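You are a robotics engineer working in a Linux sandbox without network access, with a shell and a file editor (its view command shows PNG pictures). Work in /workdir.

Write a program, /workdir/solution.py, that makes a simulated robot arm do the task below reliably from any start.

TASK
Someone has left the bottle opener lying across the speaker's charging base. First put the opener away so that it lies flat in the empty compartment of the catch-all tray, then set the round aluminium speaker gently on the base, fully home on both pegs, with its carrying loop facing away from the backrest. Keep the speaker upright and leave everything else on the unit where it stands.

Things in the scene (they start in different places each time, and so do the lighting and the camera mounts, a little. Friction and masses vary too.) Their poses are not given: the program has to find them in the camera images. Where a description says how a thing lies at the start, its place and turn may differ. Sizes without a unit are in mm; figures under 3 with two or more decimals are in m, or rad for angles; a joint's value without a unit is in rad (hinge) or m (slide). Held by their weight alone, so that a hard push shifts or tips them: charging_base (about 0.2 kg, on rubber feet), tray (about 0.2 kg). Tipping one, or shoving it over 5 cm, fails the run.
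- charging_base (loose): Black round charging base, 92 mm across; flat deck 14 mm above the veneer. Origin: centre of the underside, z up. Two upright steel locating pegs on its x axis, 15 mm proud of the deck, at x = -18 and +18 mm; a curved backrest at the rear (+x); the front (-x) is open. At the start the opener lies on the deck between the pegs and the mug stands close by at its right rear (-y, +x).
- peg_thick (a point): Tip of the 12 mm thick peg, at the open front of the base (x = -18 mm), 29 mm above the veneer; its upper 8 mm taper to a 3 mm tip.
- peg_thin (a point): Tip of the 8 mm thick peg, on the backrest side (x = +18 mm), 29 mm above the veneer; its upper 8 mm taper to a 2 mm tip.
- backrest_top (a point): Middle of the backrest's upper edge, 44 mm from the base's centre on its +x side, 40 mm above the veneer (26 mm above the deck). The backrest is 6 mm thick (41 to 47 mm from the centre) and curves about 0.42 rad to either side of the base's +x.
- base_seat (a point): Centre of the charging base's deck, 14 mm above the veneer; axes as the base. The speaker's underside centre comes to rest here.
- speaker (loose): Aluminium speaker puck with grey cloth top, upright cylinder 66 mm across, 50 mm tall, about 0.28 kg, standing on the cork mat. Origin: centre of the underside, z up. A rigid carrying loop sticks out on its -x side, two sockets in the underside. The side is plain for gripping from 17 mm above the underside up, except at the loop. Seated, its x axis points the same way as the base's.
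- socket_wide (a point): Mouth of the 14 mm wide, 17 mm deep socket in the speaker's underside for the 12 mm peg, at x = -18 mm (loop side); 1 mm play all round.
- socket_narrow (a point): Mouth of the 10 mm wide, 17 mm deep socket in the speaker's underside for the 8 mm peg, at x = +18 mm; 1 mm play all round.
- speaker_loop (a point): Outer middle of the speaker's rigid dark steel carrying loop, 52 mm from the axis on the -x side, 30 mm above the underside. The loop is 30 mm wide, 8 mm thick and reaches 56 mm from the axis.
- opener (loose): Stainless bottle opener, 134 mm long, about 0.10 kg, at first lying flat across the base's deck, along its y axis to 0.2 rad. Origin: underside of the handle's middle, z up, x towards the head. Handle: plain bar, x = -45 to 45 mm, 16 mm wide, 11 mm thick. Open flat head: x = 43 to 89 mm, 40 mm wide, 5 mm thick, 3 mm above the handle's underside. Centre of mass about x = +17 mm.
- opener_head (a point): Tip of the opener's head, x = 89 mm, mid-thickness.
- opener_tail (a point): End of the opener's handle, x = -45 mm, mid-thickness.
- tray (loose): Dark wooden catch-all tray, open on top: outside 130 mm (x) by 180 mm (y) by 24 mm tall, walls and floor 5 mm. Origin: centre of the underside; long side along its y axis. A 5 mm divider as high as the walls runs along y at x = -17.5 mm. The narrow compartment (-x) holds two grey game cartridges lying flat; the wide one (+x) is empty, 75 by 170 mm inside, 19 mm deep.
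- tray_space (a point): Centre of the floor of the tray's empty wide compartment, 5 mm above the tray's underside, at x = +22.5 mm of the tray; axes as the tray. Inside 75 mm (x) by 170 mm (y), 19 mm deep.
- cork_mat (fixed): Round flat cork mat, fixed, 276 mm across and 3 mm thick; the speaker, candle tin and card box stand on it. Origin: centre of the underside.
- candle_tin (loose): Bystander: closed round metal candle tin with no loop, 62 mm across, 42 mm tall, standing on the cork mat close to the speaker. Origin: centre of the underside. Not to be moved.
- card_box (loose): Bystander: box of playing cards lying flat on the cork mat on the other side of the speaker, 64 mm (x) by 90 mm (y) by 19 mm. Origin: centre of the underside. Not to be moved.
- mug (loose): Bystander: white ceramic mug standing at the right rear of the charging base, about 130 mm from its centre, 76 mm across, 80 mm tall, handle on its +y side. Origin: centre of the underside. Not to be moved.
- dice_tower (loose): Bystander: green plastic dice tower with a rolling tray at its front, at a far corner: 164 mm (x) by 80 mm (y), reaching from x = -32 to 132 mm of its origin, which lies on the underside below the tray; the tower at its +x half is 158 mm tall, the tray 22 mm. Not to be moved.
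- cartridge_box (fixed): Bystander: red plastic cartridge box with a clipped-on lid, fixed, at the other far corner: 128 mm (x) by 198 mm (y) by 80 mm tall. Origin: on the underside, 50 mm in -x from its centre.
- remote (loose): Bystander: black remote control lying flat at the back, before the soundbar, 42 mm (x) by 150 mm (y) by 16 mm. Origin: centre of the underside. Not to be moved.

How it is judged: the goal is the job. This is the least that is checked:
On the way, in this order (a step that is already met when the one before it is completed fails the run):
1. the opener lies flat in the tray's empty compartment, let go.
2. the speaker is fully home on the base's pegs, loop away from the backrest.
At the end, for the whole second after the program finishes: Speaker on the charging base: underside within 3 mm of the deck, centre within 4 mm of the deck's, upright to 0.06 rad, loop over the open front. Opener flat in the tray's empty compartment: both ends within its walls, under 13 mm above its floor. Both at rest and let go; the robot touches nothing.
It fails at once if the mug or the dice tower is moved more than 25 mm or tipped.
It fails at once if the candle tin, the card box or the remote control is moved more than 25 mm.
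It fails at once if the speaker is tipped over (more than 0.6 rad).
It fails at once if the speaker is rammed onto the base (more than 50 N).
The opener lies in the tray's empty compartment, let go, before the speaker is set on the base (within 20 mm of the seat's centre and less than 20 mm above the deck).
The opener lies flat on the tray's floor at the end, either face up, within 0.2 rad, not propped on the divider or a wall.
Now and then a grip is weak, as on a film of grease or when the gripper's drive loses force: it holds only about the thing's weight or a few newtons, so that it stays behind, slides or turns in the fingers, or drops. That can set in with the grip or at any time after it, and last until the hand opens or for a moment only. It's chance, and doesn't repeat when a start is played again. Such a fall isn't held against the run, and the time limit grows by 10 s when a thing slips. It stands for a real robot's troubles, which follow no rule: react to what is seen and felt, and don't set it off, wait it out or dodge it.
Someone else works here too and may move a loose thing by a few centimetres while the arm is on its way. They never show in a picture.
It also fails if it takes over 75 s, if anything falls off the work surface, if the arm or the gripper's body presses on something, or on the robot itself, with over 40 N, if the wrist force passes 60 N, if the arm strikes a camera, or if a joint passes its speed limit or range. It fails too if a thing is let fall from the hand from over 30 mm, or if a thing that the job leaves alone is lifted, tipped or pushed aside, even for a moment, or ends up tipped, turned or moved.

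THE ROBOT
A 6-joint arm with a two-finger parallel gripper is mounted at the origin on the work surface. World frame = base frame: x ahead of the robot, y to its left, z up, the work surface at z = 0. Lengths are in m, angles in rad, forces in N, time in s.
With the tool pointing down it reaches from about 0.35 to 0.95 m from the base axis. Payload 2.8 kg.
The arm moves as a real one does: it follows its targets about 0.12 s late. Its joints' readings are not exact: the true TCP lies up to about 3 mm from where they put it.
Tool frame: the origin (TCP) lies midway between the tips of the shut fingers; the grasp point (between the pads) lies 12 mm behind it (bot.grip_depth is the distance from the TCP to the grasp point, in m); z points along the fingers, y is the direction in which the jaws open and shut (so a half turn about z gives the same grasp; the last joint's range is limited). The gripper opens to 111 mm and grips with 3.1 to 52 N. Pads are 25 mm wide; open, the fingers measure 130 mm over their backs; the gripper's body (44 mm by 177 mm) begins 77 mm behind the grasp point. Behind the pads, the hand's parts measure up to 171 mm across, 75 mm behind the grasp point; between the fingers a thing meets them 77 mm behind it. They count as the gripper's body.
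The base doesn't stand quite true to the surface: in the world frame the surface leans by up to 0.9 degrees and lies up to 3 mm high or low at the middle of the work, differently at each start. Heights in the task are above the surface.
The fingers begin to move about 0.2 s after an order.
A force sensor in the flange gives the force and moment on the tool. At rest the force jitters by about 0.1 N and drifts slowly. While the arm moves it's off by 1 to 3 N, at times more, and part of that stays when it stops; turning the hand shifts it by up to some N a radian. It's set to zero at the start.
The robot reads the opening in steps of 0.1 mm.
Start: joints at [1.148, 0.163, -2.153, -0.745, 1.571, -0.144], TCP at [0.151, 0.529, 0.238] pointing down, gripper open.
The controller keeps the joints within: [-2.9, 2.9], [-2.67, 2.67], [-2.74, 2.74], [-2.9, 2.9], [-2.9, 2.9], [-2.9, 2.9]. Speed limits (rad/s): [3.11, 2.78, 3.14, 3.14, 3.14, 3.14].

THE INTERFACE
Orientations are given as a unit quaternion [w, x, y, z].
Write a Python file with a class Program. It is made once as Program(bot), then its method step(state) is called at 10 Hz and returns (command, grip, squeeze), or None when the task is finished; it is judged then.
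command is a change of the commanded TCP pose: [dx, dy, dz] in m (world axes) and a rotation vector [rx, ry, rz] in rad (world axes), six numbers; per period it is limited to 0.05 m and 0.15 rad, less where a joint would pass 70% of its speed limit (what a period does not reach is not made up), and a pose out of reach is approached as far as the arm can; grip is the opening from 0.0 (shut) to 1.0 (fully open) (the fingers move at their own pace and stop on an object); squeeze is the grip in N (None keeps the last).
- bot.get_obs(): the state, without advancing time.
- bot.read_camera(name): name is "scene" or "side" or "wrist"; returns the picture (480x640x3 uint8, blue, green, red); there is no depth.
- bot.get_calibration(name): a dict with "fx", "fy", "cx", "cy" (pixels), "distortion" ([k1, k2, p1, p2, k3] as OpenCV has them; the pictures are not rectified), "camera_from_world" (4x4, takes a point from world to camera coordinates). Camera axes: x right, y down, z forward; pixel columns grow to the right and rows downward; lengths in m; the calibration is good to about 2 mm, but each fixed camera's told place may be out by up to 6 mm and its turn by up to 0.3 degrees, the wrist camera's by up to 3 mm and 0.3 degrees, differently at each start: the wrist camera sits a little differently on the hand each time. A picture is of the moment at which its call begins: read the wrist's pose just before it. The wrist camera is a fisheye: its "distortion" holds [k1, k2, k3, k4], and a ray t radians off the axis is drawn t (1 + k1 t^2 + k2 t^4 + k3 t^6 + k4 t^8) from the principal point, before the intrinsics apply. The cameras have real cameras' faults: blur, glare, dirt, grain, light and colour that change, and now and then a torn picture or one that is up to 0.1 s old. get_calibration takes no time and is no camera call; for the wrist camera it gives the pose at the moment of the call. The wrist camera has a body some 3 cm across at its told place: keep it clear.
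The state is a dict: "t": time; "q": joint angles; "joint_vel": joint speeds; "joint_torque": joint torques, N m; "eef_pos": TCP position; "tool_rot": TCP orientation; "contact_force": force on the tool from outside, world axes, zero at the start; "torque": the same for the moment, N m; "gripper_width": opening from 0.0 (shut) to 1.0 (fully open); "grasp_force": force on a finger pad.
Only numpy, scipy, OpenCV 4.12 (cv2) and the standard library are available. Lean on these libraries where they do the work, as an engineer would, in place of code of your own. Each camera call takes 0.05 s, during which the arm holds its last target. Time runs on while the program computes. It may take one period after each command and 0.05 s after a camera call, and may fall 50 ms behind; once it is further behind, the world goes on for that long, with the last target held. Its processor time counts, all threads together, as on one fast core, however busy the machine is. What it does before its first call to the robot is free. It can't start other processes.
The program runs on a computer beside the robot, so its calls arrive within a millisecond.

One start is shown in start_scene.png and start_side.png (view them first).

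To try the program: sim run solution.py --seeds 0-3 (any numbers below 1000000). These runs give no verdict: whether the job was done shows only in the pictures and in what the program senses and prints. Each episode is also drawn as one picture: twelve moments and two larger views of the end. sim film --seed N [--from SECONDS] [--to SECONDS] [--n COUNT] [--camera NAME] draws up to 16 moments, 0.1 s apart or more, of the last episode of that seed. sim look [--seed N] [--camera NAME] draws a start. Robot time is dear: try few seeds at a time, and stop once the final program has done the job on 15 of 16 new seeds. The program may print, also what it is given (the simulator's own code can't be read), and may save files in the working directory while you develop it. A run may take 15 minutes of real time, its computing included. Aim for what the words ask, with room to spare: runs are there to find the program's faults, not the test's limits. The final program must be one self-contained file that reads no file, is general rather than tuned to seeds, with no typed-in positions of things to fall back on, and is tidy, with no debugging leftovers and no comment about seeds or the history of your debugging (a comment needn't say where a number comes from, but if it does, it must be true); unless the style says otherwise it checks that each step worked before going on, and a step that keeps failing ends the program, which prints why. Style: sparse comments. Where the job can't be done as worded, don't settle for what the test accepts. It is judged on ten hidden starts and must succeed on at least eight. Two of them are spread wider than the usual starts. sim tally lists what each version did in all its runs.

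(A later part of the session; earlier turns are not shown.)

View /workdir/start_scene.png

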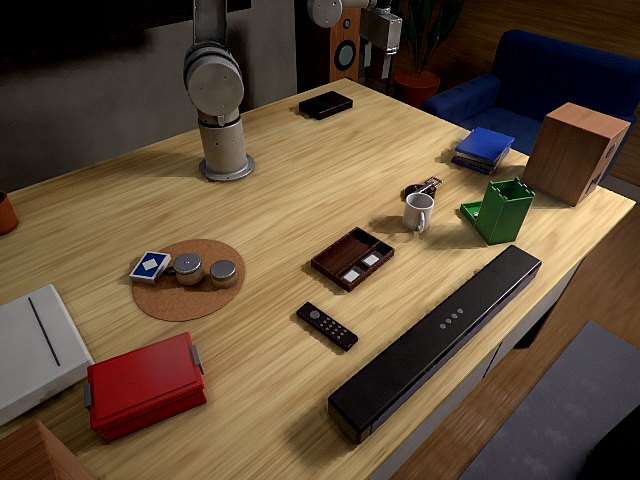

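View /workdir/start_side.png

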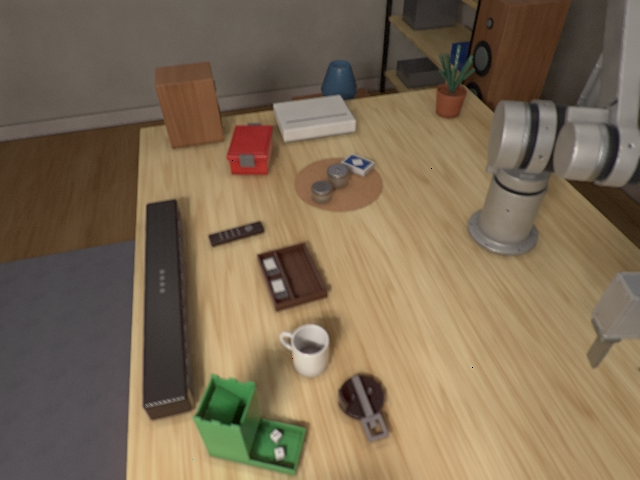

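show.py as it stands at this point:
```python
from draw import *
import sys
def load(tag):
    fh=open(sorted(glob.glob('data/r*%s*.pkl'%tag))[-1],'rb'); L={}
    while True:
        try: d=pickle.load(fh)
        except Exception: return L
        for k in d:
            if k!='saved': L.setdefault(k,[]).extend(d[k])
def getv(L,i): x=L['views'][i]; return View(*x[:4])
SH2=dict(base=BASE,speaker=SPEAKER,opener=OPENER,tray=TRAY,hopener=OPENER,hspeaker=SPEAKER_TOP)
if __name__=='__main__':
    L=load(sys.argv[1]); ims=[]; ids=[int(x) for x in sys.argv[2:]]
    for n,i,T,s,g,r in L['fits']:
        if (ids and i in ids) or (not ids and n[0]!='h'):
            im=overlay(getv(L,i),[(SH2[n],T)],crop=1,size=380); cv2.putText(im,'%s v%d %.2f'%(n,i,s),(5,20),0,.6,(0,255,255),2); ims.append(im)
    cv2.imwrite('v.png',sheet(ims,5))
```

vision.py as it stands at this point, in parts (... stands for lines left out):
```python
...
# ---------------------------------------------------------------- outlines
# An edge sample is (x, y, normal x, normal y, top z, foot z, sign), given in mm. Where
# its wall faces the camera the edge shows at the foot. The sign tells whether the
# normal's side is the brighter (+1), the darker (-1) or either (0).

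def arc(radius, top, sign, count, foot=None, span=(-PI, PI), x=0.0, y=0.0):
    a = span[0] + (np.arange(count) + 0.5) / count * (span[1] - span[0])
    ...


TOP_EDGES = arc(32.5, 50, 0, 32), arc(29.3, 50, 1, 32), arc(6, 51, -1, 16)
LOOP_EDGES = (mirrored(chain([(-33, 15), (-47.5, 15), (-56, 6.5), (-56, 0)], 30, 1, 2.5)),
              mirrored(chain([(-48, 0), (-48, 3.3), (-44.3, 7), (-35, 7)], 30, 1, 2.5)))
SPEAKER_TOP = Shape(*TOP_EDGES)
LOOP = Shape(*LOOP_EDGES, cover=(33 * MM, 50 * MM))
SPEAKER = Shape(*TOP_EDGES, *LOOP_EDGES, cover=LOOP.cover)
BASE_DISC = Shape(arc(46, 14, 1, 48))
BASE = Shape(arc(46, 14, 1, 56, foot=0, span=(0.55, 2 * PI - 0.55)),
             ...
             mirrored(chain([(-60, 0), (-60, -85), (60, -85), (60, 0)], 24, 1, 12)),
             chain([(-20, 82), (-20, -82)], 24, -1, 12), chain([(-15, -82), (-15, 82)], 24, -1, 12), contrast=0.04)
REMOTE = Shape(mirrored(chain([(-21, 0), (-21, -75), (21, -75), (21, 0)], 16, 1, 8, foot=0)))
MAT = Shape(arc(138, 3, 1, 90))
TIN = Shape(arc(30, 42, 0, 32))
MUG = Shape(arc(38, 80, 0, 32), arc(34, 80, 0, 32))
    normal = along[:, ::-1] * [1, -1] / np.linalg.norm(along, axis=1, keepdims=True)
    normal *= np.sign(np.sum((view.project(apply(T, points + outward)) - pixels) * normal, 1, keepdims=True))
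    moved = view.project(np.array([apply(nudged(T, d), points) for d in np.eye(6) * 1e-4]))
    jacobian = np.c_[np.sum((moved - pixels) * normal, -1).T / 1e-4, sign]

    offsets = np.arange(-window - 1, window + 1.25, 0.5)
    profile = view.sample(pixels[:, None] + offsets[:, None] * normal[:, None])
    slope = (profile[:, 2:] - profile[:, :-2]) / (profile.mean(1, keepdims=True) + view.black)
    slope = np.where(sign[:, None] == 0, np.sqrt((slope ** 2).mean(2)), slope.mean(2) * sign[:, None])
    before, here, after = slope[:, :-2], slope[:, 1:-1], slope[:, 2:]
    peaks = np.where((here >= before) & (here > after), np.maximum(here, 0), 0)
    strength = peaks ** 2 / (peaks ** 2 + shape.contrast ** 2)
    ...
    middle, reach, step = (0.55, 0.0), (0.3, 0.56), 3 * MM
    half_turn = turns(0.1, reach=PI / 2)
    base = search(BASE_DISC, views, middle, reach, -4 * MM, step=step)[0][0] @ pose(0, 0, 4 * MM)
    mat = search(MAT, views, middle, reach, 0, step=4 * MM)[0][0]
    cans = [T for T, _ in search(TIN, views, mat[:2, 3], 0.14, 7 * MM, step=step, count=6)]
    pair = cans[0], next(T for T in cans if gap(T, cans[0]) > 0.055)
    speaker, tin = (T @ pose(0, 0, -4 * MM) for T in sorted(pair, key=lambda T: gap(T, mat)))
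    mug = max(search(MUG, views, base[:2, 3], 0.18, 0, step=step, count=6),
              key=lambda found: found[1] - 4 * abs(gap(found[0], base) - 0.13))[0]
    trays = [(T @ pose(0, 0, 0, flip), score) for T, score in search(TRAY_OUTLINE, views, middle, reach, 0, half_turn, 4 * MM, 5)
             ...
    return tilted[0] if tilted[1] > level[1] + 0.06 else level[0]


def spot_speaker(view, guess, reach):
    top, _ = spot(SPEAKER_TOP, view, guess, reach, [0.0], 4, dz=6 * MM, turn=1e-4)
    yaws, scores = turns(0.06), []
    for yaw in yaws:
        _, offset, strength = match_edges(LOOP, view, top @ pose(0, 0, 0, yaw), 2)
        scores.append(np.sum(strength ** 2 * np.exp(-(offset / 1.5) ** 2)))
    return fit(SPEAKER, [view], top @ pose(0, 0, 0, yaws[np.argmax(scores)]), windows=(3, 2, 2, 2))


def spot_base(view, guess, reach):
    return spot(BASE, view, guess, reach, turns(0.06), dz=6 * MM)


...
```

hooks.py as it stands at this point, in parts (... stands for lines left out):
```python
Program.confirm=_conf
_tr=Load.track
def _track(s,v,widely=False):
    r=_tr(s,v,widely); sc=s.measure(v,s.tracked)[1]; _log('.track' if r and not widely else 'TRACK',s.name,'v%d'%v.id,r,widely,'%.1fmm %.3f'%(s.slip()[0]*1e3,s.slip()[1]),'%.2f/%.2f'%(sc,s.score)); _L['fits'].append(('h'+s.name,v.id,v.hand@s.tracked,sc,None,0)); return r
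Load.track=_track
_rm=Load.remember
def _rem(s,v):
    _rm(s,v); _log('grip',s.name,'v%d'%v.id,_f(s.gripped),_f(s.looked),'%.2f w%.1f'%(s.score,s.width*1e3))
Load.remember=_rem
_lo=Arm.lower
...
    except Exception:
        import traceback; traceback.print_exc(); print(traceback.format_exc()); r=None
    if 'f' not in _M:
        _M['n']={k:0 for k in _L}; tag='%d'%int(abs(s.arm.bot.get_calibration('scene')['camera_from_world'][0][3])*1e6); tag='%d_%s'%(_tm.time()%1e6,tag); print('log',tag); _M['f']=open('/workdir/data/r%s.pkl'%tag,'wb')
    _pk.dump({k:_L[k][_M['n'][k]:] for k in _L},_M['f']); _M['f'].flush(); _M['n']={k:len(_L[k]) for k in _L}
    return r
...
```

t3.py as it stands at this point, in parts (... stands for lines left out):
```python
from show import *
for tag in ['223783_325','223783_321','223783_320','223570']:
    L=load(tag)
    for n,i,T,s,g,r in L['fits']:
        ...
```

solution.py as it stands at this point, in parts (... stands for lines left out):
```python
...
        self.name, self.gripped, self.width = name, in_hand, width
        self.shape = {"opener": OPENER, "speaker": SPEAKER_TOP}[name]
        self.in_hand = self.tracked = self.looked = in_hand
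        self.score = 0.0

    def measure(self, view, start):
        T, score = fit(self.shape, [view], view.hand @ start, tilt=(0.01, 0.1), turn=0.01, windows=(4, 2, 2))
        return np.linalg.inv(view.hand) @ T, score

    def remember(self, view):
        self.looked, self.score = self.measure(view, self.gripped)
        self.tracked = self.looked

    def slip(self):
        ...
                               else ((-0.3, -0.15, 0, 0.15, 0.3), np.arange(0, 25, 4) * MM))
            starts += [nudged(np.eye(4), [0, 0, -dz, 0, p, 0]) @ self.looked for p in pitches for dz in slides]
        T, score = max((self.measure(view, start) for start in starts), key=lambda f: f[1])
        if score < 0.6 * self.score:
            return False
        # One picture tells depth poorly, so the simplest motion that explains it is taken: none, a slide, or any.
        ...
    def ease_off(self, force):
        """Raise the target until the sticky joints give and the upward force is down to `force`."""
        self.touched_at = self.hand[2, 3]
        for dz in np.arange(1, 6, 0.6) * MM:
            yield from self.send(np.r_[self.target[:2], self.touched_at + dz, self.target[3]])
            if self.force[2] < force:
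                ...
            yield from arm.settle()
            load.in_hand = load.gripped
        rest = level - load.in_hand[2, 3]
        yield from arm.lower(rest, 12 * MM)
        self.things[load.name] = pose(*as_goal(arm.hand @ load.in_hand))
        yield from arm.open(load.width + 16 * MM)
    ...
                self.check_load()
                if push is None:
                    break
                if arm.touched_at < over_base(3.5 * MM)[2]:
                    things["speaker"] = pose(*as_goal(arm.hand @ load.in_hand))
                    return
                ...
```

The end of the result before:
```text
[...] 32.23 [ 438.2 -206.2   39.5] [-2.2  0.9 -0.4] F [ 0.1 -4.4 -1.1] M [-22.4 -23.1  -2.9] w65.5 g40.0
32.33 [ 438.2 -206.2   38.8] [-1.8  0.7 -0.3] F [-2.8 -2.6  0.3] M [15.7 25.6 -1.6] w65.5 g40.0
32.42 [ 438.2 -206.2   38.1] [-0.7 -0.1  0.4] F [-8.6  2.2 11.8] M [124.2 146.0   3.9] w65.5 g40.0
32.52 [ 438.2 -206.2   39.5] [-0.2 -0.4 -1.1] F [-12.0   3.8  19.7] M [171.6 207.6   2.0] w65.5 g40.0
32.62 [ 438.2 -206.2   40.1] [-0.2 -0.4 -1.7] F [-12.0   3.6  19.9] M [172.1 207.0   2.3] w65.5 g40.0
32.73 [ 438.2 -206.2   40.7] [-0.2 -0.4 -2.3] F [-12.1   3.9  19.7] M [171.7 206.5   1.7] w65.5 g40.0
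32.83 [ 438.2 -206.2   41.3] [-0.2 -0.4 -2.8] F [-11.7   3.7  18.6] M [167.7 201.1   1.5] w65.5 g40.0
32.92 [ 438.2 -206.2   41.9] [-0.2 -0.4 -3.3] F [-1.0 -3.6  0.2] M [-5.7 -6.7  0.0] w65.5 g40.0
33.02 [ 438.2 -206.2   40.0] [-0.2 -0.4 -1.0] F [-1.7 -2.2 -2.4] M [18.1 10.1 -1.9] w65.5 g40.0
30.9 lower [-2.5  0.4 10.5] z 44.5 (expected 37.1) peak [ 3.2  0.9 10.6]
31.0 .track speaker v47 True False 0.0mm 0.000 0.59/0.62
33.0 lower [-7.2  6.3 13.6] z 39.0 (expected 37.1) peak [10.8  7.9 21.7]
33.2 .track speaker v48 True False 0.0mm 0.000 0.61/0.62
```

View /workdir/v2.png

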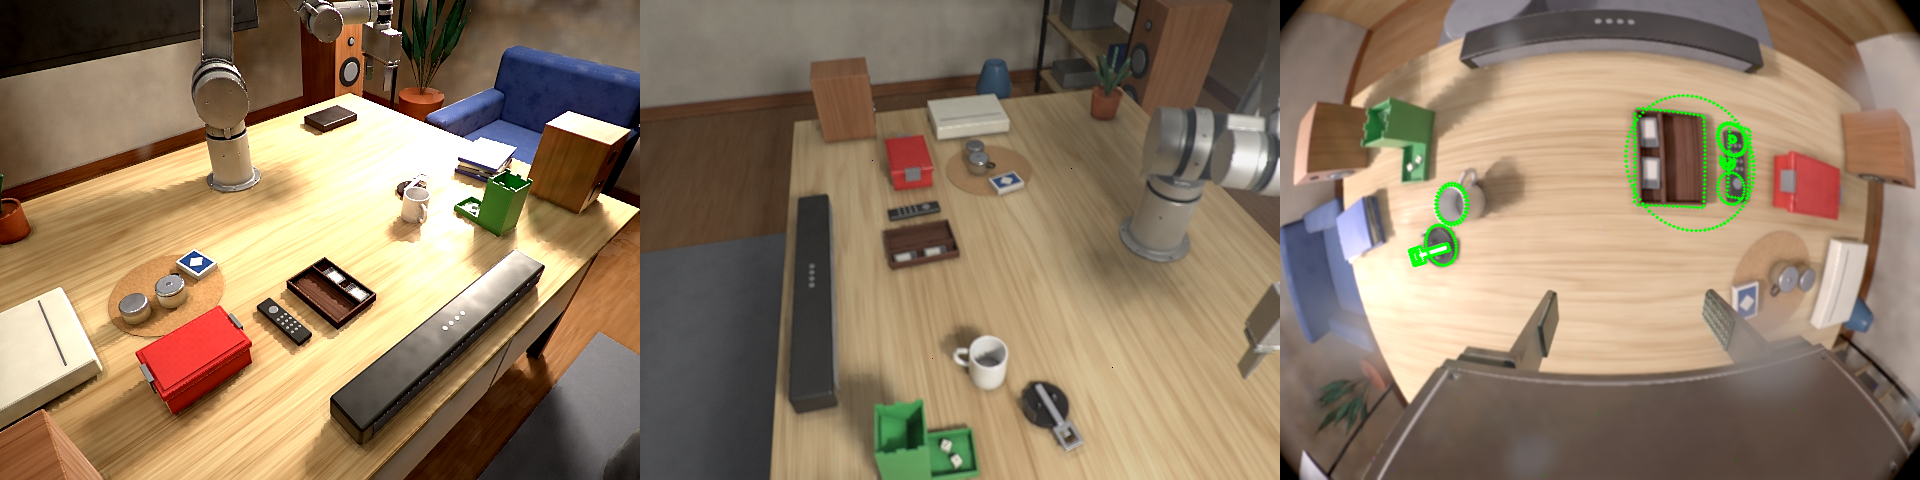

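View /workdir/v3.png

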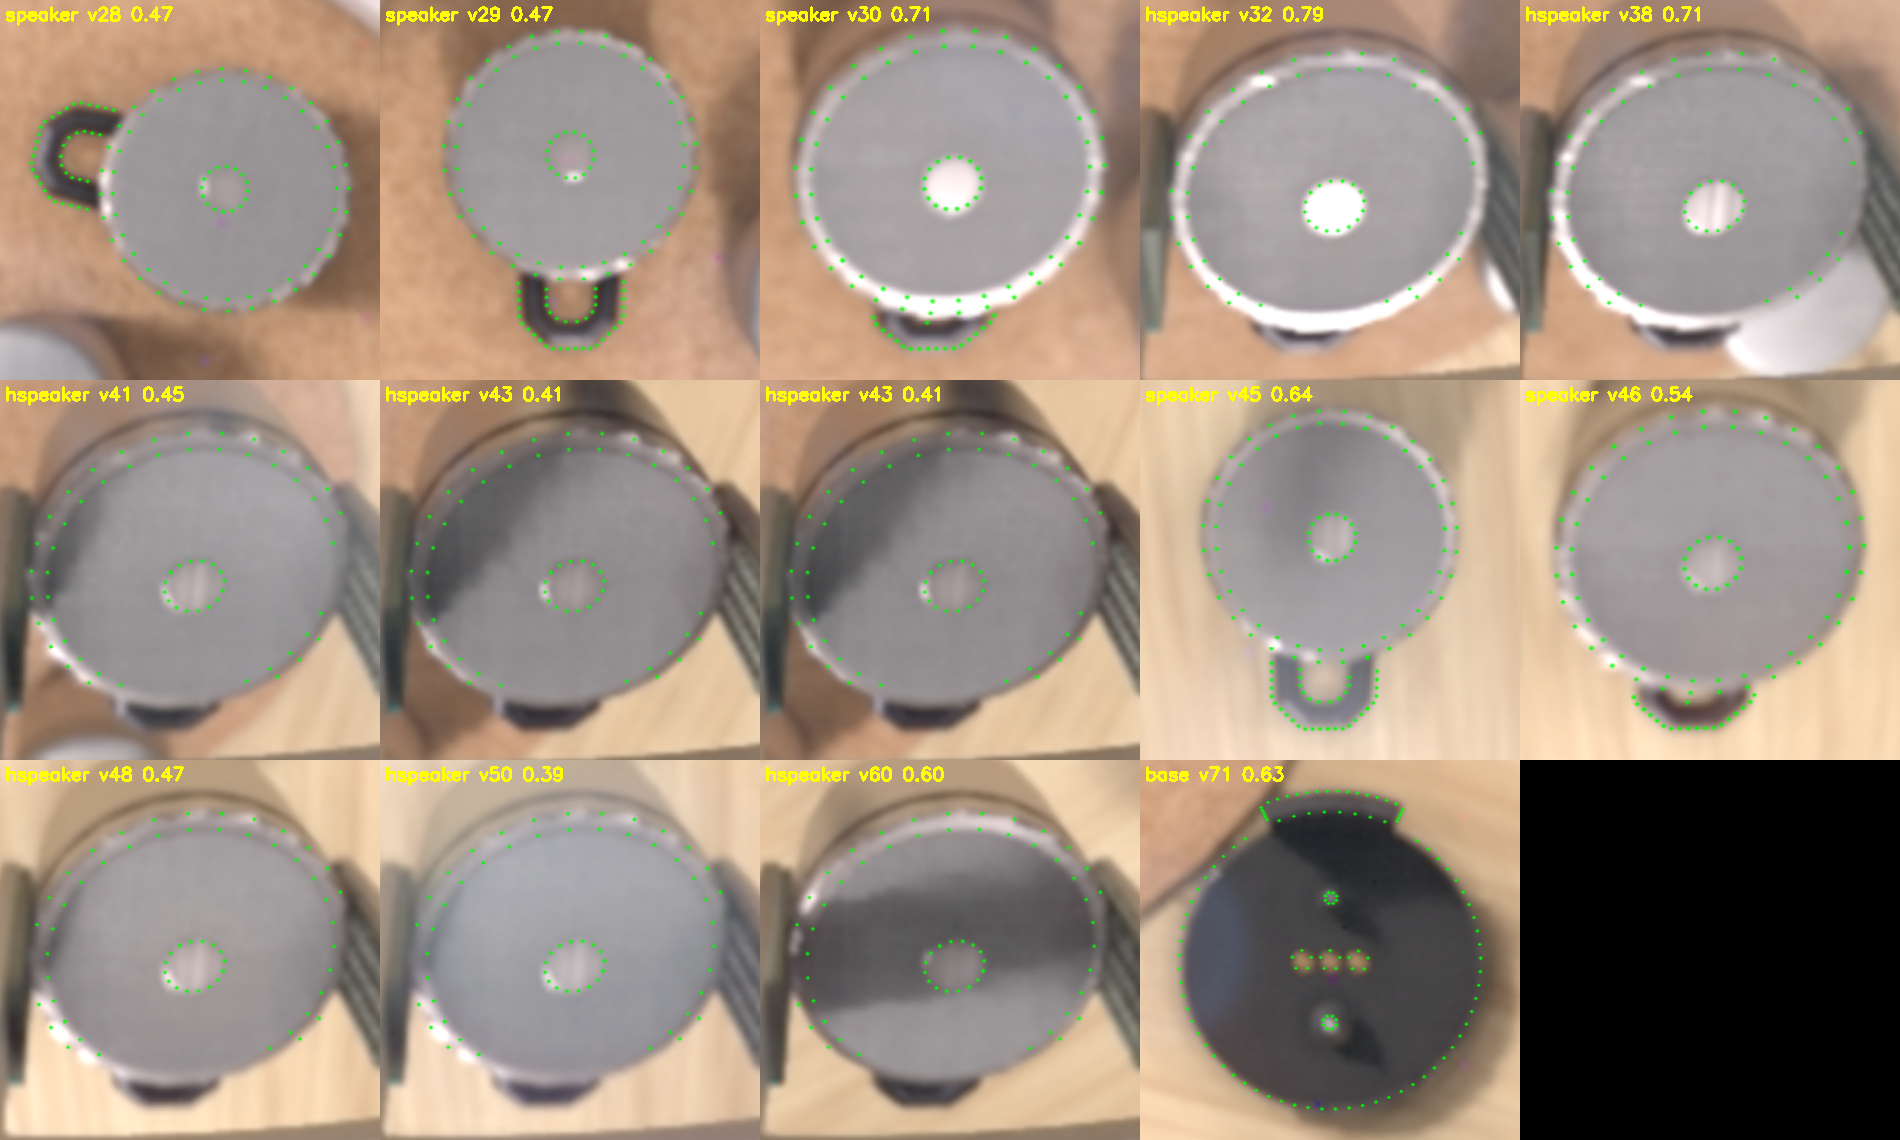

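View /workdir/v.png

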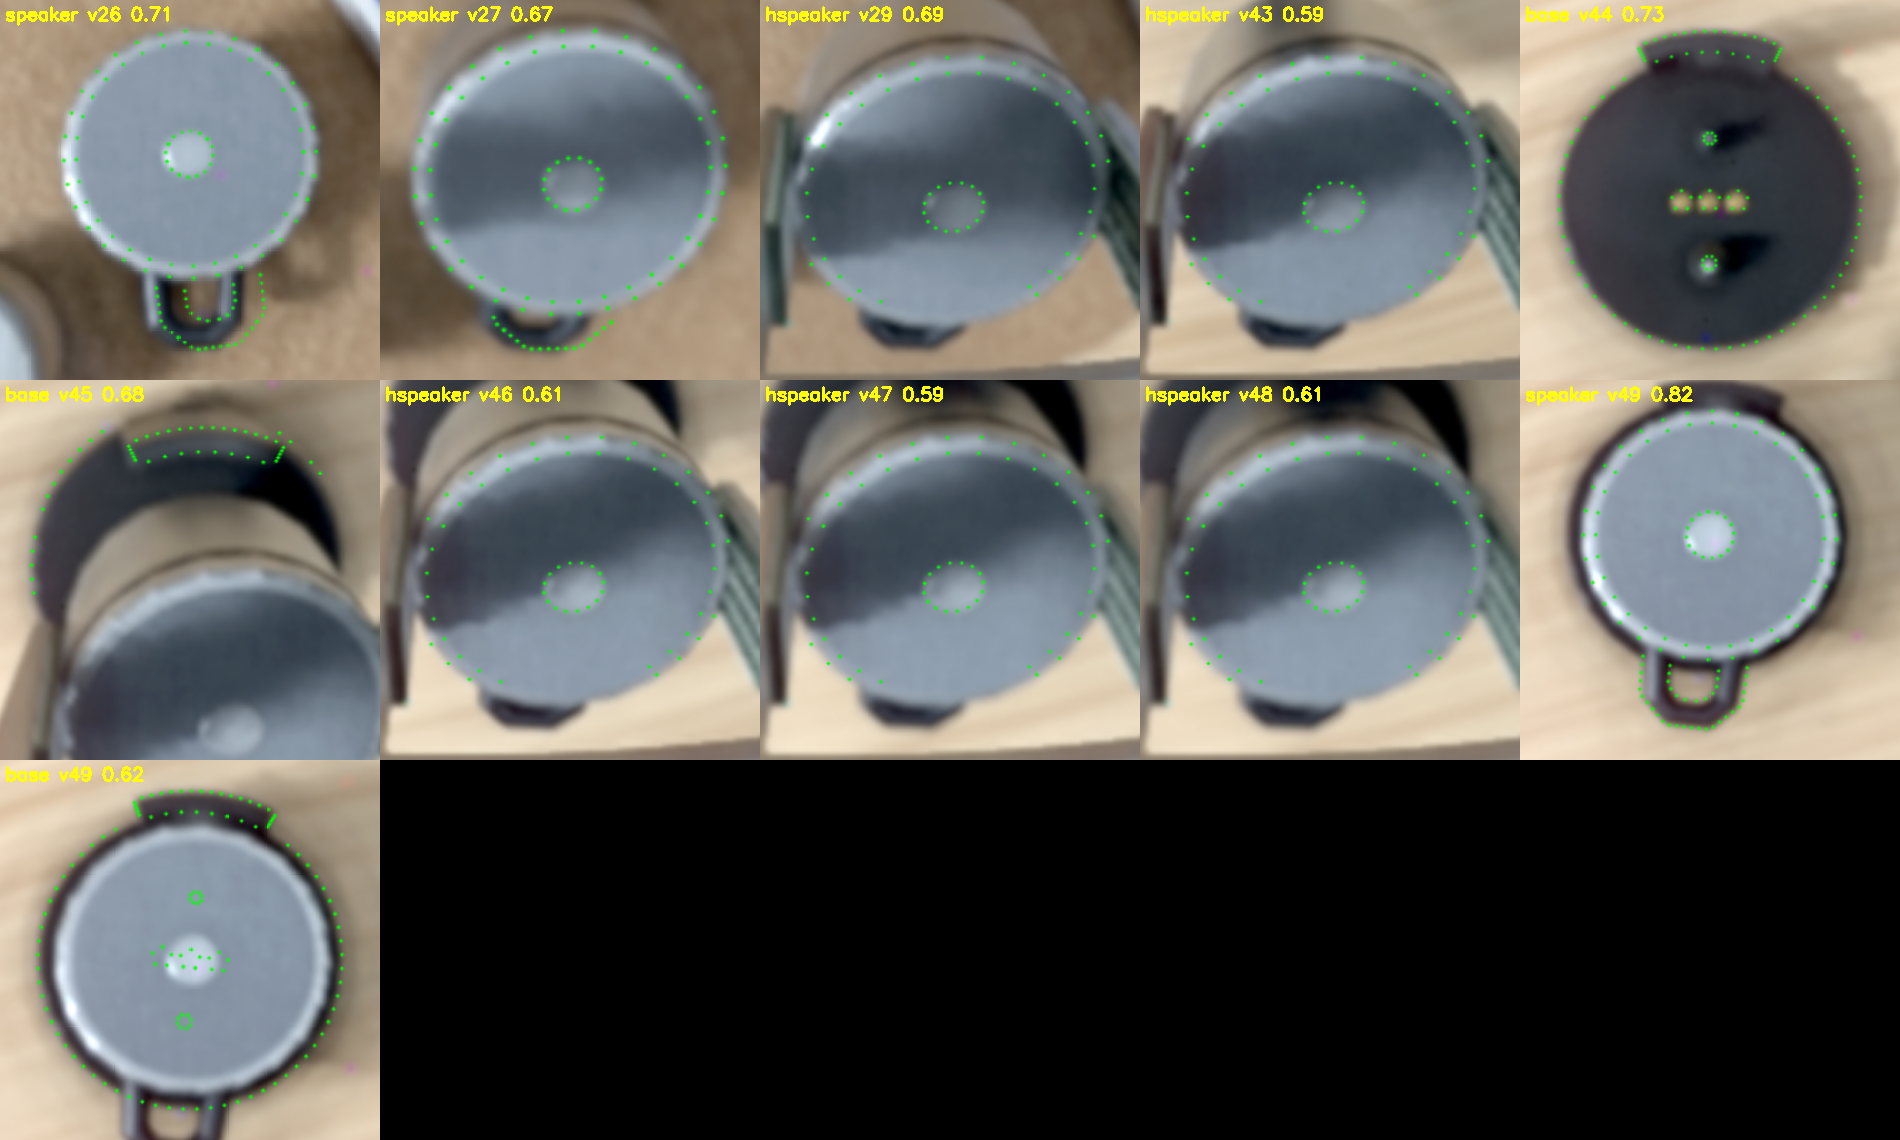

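```bash
cd /workdir; python3 - <<'E'
s=open('/workdir/vision.py').read()
s=s.replace("# normal's side is the brighter (+1), the darker (-1) or either (0).\n","# normal's side is the brighter (+1), the darker (-1), either (0) or WARMER in colour,\n# which highlights on grey metal don't upset.\n\nWARMER = 2\n\n")
s=s.replace("(-56, 0)], 30, 1, 2.5)","(-56, 0)], 30, WARMER, 2.5)").replace("(-35, 7)], 30, 1, 2.5)","(-35, 7)], 30, WARMER, 2.5)")
s=s.replace("SPEAKER_TOP = Shape(*TOP_EDGES)","SPEAKER_TOP = Shape(*TOP_EDGES, contrast=0.02)").replace("*LOOP_EDGES, cover=LOOP.cover","*LOOP_EDGES, contrast=0.02, cover=LOOP.cover")
s=s.replace("/ 1e-4, sign]","/ 1e-4, sign * (sign != WARMER)]")
s=s.replace('''    slope = np.where(sign[:, None] == 0, np.sqrt((slope ** 2).mean(2)), slope.mean(2) * sign[:, None])
''','''    sign = sign[:, None]
    slope = np.select([sign == 0, sign == WARMER], [np.sqrt((slope ** 2).mean(2)), slope @ (-0.8, 0, 1)],
                      slope.mean(2) * sign)
''')
a=s.index("def spot_speaker"); b=s.index("def spot_base")
s=s[:a]+'''def spot_speaker(view, guess, reach):
    fits, yaws = [], turns(0.08)
    for rough, _ in search(SPEAKER_TOP, [view], guess[:2, 3], reach, guess[2, 3], count=3 if reach > 0.06 else 1):
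        top, _ = best_fit(SPEAKER_TOP, [view], [rough], dz=6 * MM, turn=1e-4)
        matches = [match_edges(LOOP, view, top @ pose(0, 0, 0, yaw), 3) for yaw in yaws]
        scores = [np.sum(strength ** 2 * np.exp(-(offset / 2) ** 2)) for _, offset, strength in matches]
        fits.append(fit(SPEAKER, [view], top @ pose(0, 0, 0, yaws[np.argmax(scores)]), windows=(3, 2, 2, 2)))
    return max(fits, key=lambda f: f[1])


'''+s[b:]
s=s.replace("MAT = Shape(arc(138, 3, 1, 90))","MAT = Shape(arc(138, 3, 1, 60), arc(138, 3, 0, 90))")
a=s.index("    mat = search(MAT"); b=s.index("    mug = max(")
s=s[:a]+'''    cans = search(TIN, views, middle, reach, 7 * MM, step=step, count=25)
    mats = search(MAT, views, middle, reach, 0, step=4 * MM, count=25)
    _, mat, speaker, tin = max(((m + a + b - 2 * gap(A, M), M, A, B) for M, m in mats for A, a in cans for B, b in cans
                                if gap(A, M) < 0.11 and gap(B, M) < 0.14 and gap(A, B) > 0.06 and gap(M, base) > 0.15),
                               key=lambda found: found[0])
    speaker, tin = (T @ pose(0, 0, -4 * MM) for T in (speaker, tin))
'''+s[b:]
open('/workdir/vision.py','w').write(s)
s=open('/workdir/control.py').read()
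s=s.replace("        if score < 0.6 * self.score:","        if score < 0.25:").replace("        self.score = 0.0\n","").replace("self.looked, self.score = self.measure(view, self.gripped)\n        self.tracked = self.looked","self.tracked = self.looked = self.measure(view, self.gripped)[0]")
s=s.replace("np.arange(1, 6, 0.6) * MM","np.arange(1.5, 6, 0.8) * MM").replace("arm.lower(rest, 12 * MM)","arm.lower(rest, 12 * MM, 18 * MM)").replace("over_base(3.5 * MM)","over_base(4.5 * MM)")
open('/workdir/control.py','w').write(s)
s=open('/workdir/hooks.py').read()
s=s.replace("'%.2f/%.2f'%(sc,s.score)","'%.2f'%sc").replace("'%.2f w%.1f'%(s.score,s.width*1e3)","'w%.1f'%(s.width*1e3)")
s=s.replace("_M['f']=open('/workdir/data/r%s.pkl'%tag,'wb')","_M['tag']=tag; _M['k']=0; _M['f']=open('/workdir/data/r%s.pkl'%tag,'wb')\n    if _M['f'].tell()>5e7: _M['k']+=1; _M['f']=open('/workdir/data/r%s.pkl.%d'%(_M['tag'],_M['k']),'wb')")
open('/workdir/hooks.py','w').write(s)
s=open('/workdir/show.py').read()
a=s.index("    fh=open"); b=s.index("def getv")
s=s[:a]+'''    L={}
    for fn in sorted(glob.glob(sorted(glob.glob('data/r*%s*.pkl'%tag))[-1]+'*')):
        fh=open(fn,'rb')
        while True:
            try: d=pickle.load(fh)
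            except Exception: break
            for k in d:
                if k!='saved': L.setdefault(k,[]).extend(d[k])
    return L
'''+s[b:]
open('/workdir/show.py','w').write(s)
E
cat > t6.py <<'E'
from show import *
import vision
tags=['223570','223898','223909','223912','223914','223783_321','223783_320','224131','224132','224133','224134']
ims=[];pics=[]
for t in tags:
    L=load(t); vs=[getv(L,i) for i in range(3)]; t0=time.process_time(); F=survey(vs); t0=time.process_time()-t0
    pics.append(survey_pic(vs,F,tall_things(vs)))
    print(t,'survey %.2f'%t0)
    for n,i,T,s,g,r in [x for x in L['fits'] if x[0]=='speaker' and x[4] is not None][:5]:
        v=getv(L,i); t0=time.process_time(); T2,s2=spot_speaker(v,g,r); t0=time.process_time()-t0
        T3,s3=spot_speaker(v,F['tin'],.02)
        print('  ',i,f(T),'%.2f'%s,f(T2),'%.2f'%s2,'tin %.2f'%s3,'%.2fs'%t0); ims.append(overlay(v,[(SPEAKER,T2)],crop=1,size=240))
cv2.imwrite('v.png',sheet(ims,8)); cv2.imwrite('v2.png',sheet(pics,3))
E
python3 t6.py
```

View /workdir/v.png

View /workdir/v2.png

```text
223570 survey 0.23
   22 (370.6 -381.2 0.2 | 82.5 t0.0) 0.75 (370.7 -381.2 1.2 | 82.8 t0.0) 0.76 tin 0.28 0.24s
   23 (367.8 -384.9 0.9 | 82.2 t0.0) 0.71 (367.9 -384.8 1.9 | 82.5 t0.0) 0.72 tin 0.24 0.11s
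   65 (579.3 -21.2 11.6 | -19.7 t0.0) 0.72 (579.4 -21.3 11.8 | -19.6 t0.0) 0.73 tin 0.31 0.09s
223898 survey 0.23
   24 (450.0 -250.7 0.5 | 92.7 t0.0) 0.81 (450.0 -250.6 1.4 | 93.1 t0.0) 0.85 tin 0.23 0.26s
   25 (452.4 -253.7 0.5 | 92.7 t0.0) 0.77 (452.4 -253.6 1.8 | 92.4 t0.0) 0.83 tin 0.19 0.08s
   49 (548.6 -71.8 15.8 | 21.5 t0.0) 0.83 (548.7 -71.8 15.9 | 21.4 t0.0) 0.76 tin 0.32 0.08s
223909 survey 0.30
   30 (517.3 -16.2 -0.6 | 176.6 t0.0) 0.78 (517.1 -16.3 -0.6 | 176.5 t0.0) 0.75 tin 0.18 0.33s
   31 (517.6 -15.9 -0.3 | 176.2 t0.0) 0.79 (517.3 -16.0 -1.2 | 176.0 t0.0) 0.74 tin 0.19 0.11s
   68 (518.6 -355.8 13.5 | -25.9 t0.0) 0.79 (518.7 -355.9 13.8 | -25.8 t0.0) 0.79 tin 0.26 0.11s
223912 survey 0.25
   30 (386.0 341.3 3.4 | -118.2 t0.0) 0.59 (386.1 340.9 2.2 | -118.9 t0.0) 0.63 tin 0.28 0.27s
   31 (382.1 340.0 4.0 | -118.4 t0.0) 0.61 (381.8 339.9 2.5 | -119.5 t0.0) 0.60 tin 0.32 0.09s
   62 (511.6 -331.3 6.6 | -13.2 t0.0) 0.76 (511.7 -331.3 7.2 | -14.5 t0.0) 0.71 tin 0.48 0.09s
223914 survey 0.25
   22 (391.3 397.8 5.4 | -58.3 t0.0) 0.56 (391.3 397.8 6.2 | -58.8 t0.0) 0.62 tin 0.24 0.31s
   23 (390.3 398.5 5.7 | -58.4 t0.0) 0.60 (390.3 398.4 6.2 | -58.4 t0.0) 0.65 tin 0.29 0.09s
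   51 (543.4 -228.7 15.9 | -10.0 t0.0) 0.76 (543.5 -228.8 16.6 | -10.3 t0.0) 0.79 tin 0.32 0.09s
223783_321 survey 0.24
   31 (482.4 12.4 -1.5 | 115.6 t0.0) 0.57 (482.2 12.2 -2.3 | 116.3 t0.0) 0.64 tin 0.27 0.27s
   32 (487.1 11.8 -0.8 | 115.8 t0.0) 0.62 (487.1 11.9 -0.6 | 115.5 t0.0) 0.65 tin 0.23 0.09s
223783_320 survey 0.26
   27 (413.7 -343.4 -6.2 | -0.0 t0.0) 0.81 (413.8 -343.5 -6.3 | 0.4 t0.0) 0.81 tin 0.27 0.26s
   28 (412.9 -343.8 -5.7 | -0.2 t0.0) 0.80 (413.1 -343.8 -6.5 | 0.2 t0.0) 0.79 tin 0.26 0.09s
224131 survey 0.24
   26 (591.6 43.6 3.0 | 3.2 t0.0) 0.71 (591.6 43.6 2.8 | -3.7 t0.0) 0.80 tin 0.26 0.26s
   49 (438.8 -206.5 12.0 | -22.3 t0.0) 0.82 (438.8 -206.5 11.2 | -22.7 t0.0) 0.77 tin 0.22 0.09s
224132 survey 0.25
   28 (552.5 -84.6 1.8 | -122.0 t0.0) 0.47 (552.8 -84.9 0.3 | -121.4 t0.0) 0.54 tin 0.22 0.31s
   29 (551.7 -81.7 2.0 | -121.3 t0.0) 0.47 (551.7 -81.6 1.1 | -122.1 t0.0) 0.50 tin 0.23 0.11s
   44 (334.5 -287.8 0.6 | -95.9 t0.0) 0.66 (334.5 -287.8 0.0 | -95.8 t0.0) 0.69 tin 0.23 0.35s
   45 (334.9 -286.4 0.5 | -95.4 t0.0) 0.64 (334.8 -286.4 -0.6 | -95.3 t0.0) 0.67 tin 0.00 0.08s
224133 survey 0.24
   34 (694.2 -133.3 2.4 | 20.2 t0.0) 0.33 (694.4 -133.4 3.1 | 4.5 t0.0) 0.32 tin 0.49 0.32s
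   35 (666.9 -243.8 -13.4 | 32.5 t0.0) 0.33 (693.4 -102.1 -4.1 | -19.2 t0.0) 0.31 tin 0.36 0.30s
   36 (635.1 -241.6 -12.1 | 149.4 t0.0) 0.20 (667.6 -237.6 -3.8 | -4.0 t0.0) 0.25 tin 0.00 0.08s
   37 (694.1 -129.3 -2.5 | 4.1 t0.0) 0.39 (692.2 -100.8 -3.0 | -17.3 t0.0) 0.32 tin 0.38 0.25s
   38 (666.2 -238.9 -8.6 | 38.1 t0.0) 0.29 (667.3 -237.2 8.1 | 7.3 t0.0) 0.24 tin 0.00 0.09s
224134 survey 0.25
   29 (545.5 34.0 0.8 | 144.5 t0.0) 0.75 (545.4 34.0 0.1 | 144.7 t0.0) 0.75 tin 0.23 0.27s
   30 (547.6 29.2 1.0 | 144.4 t0.0) 0.73 (547.5 29.2 -0.2 | 144.7 t0.0) 0.71 tin 0.24 0.09s
   68 (512.6 -178.3 12.8 | -20.3 t0.0) 0.78 (512.6 -178.4 11.9 | -20.4 t0.0) 0.77 tin 0.32 0.08s
```

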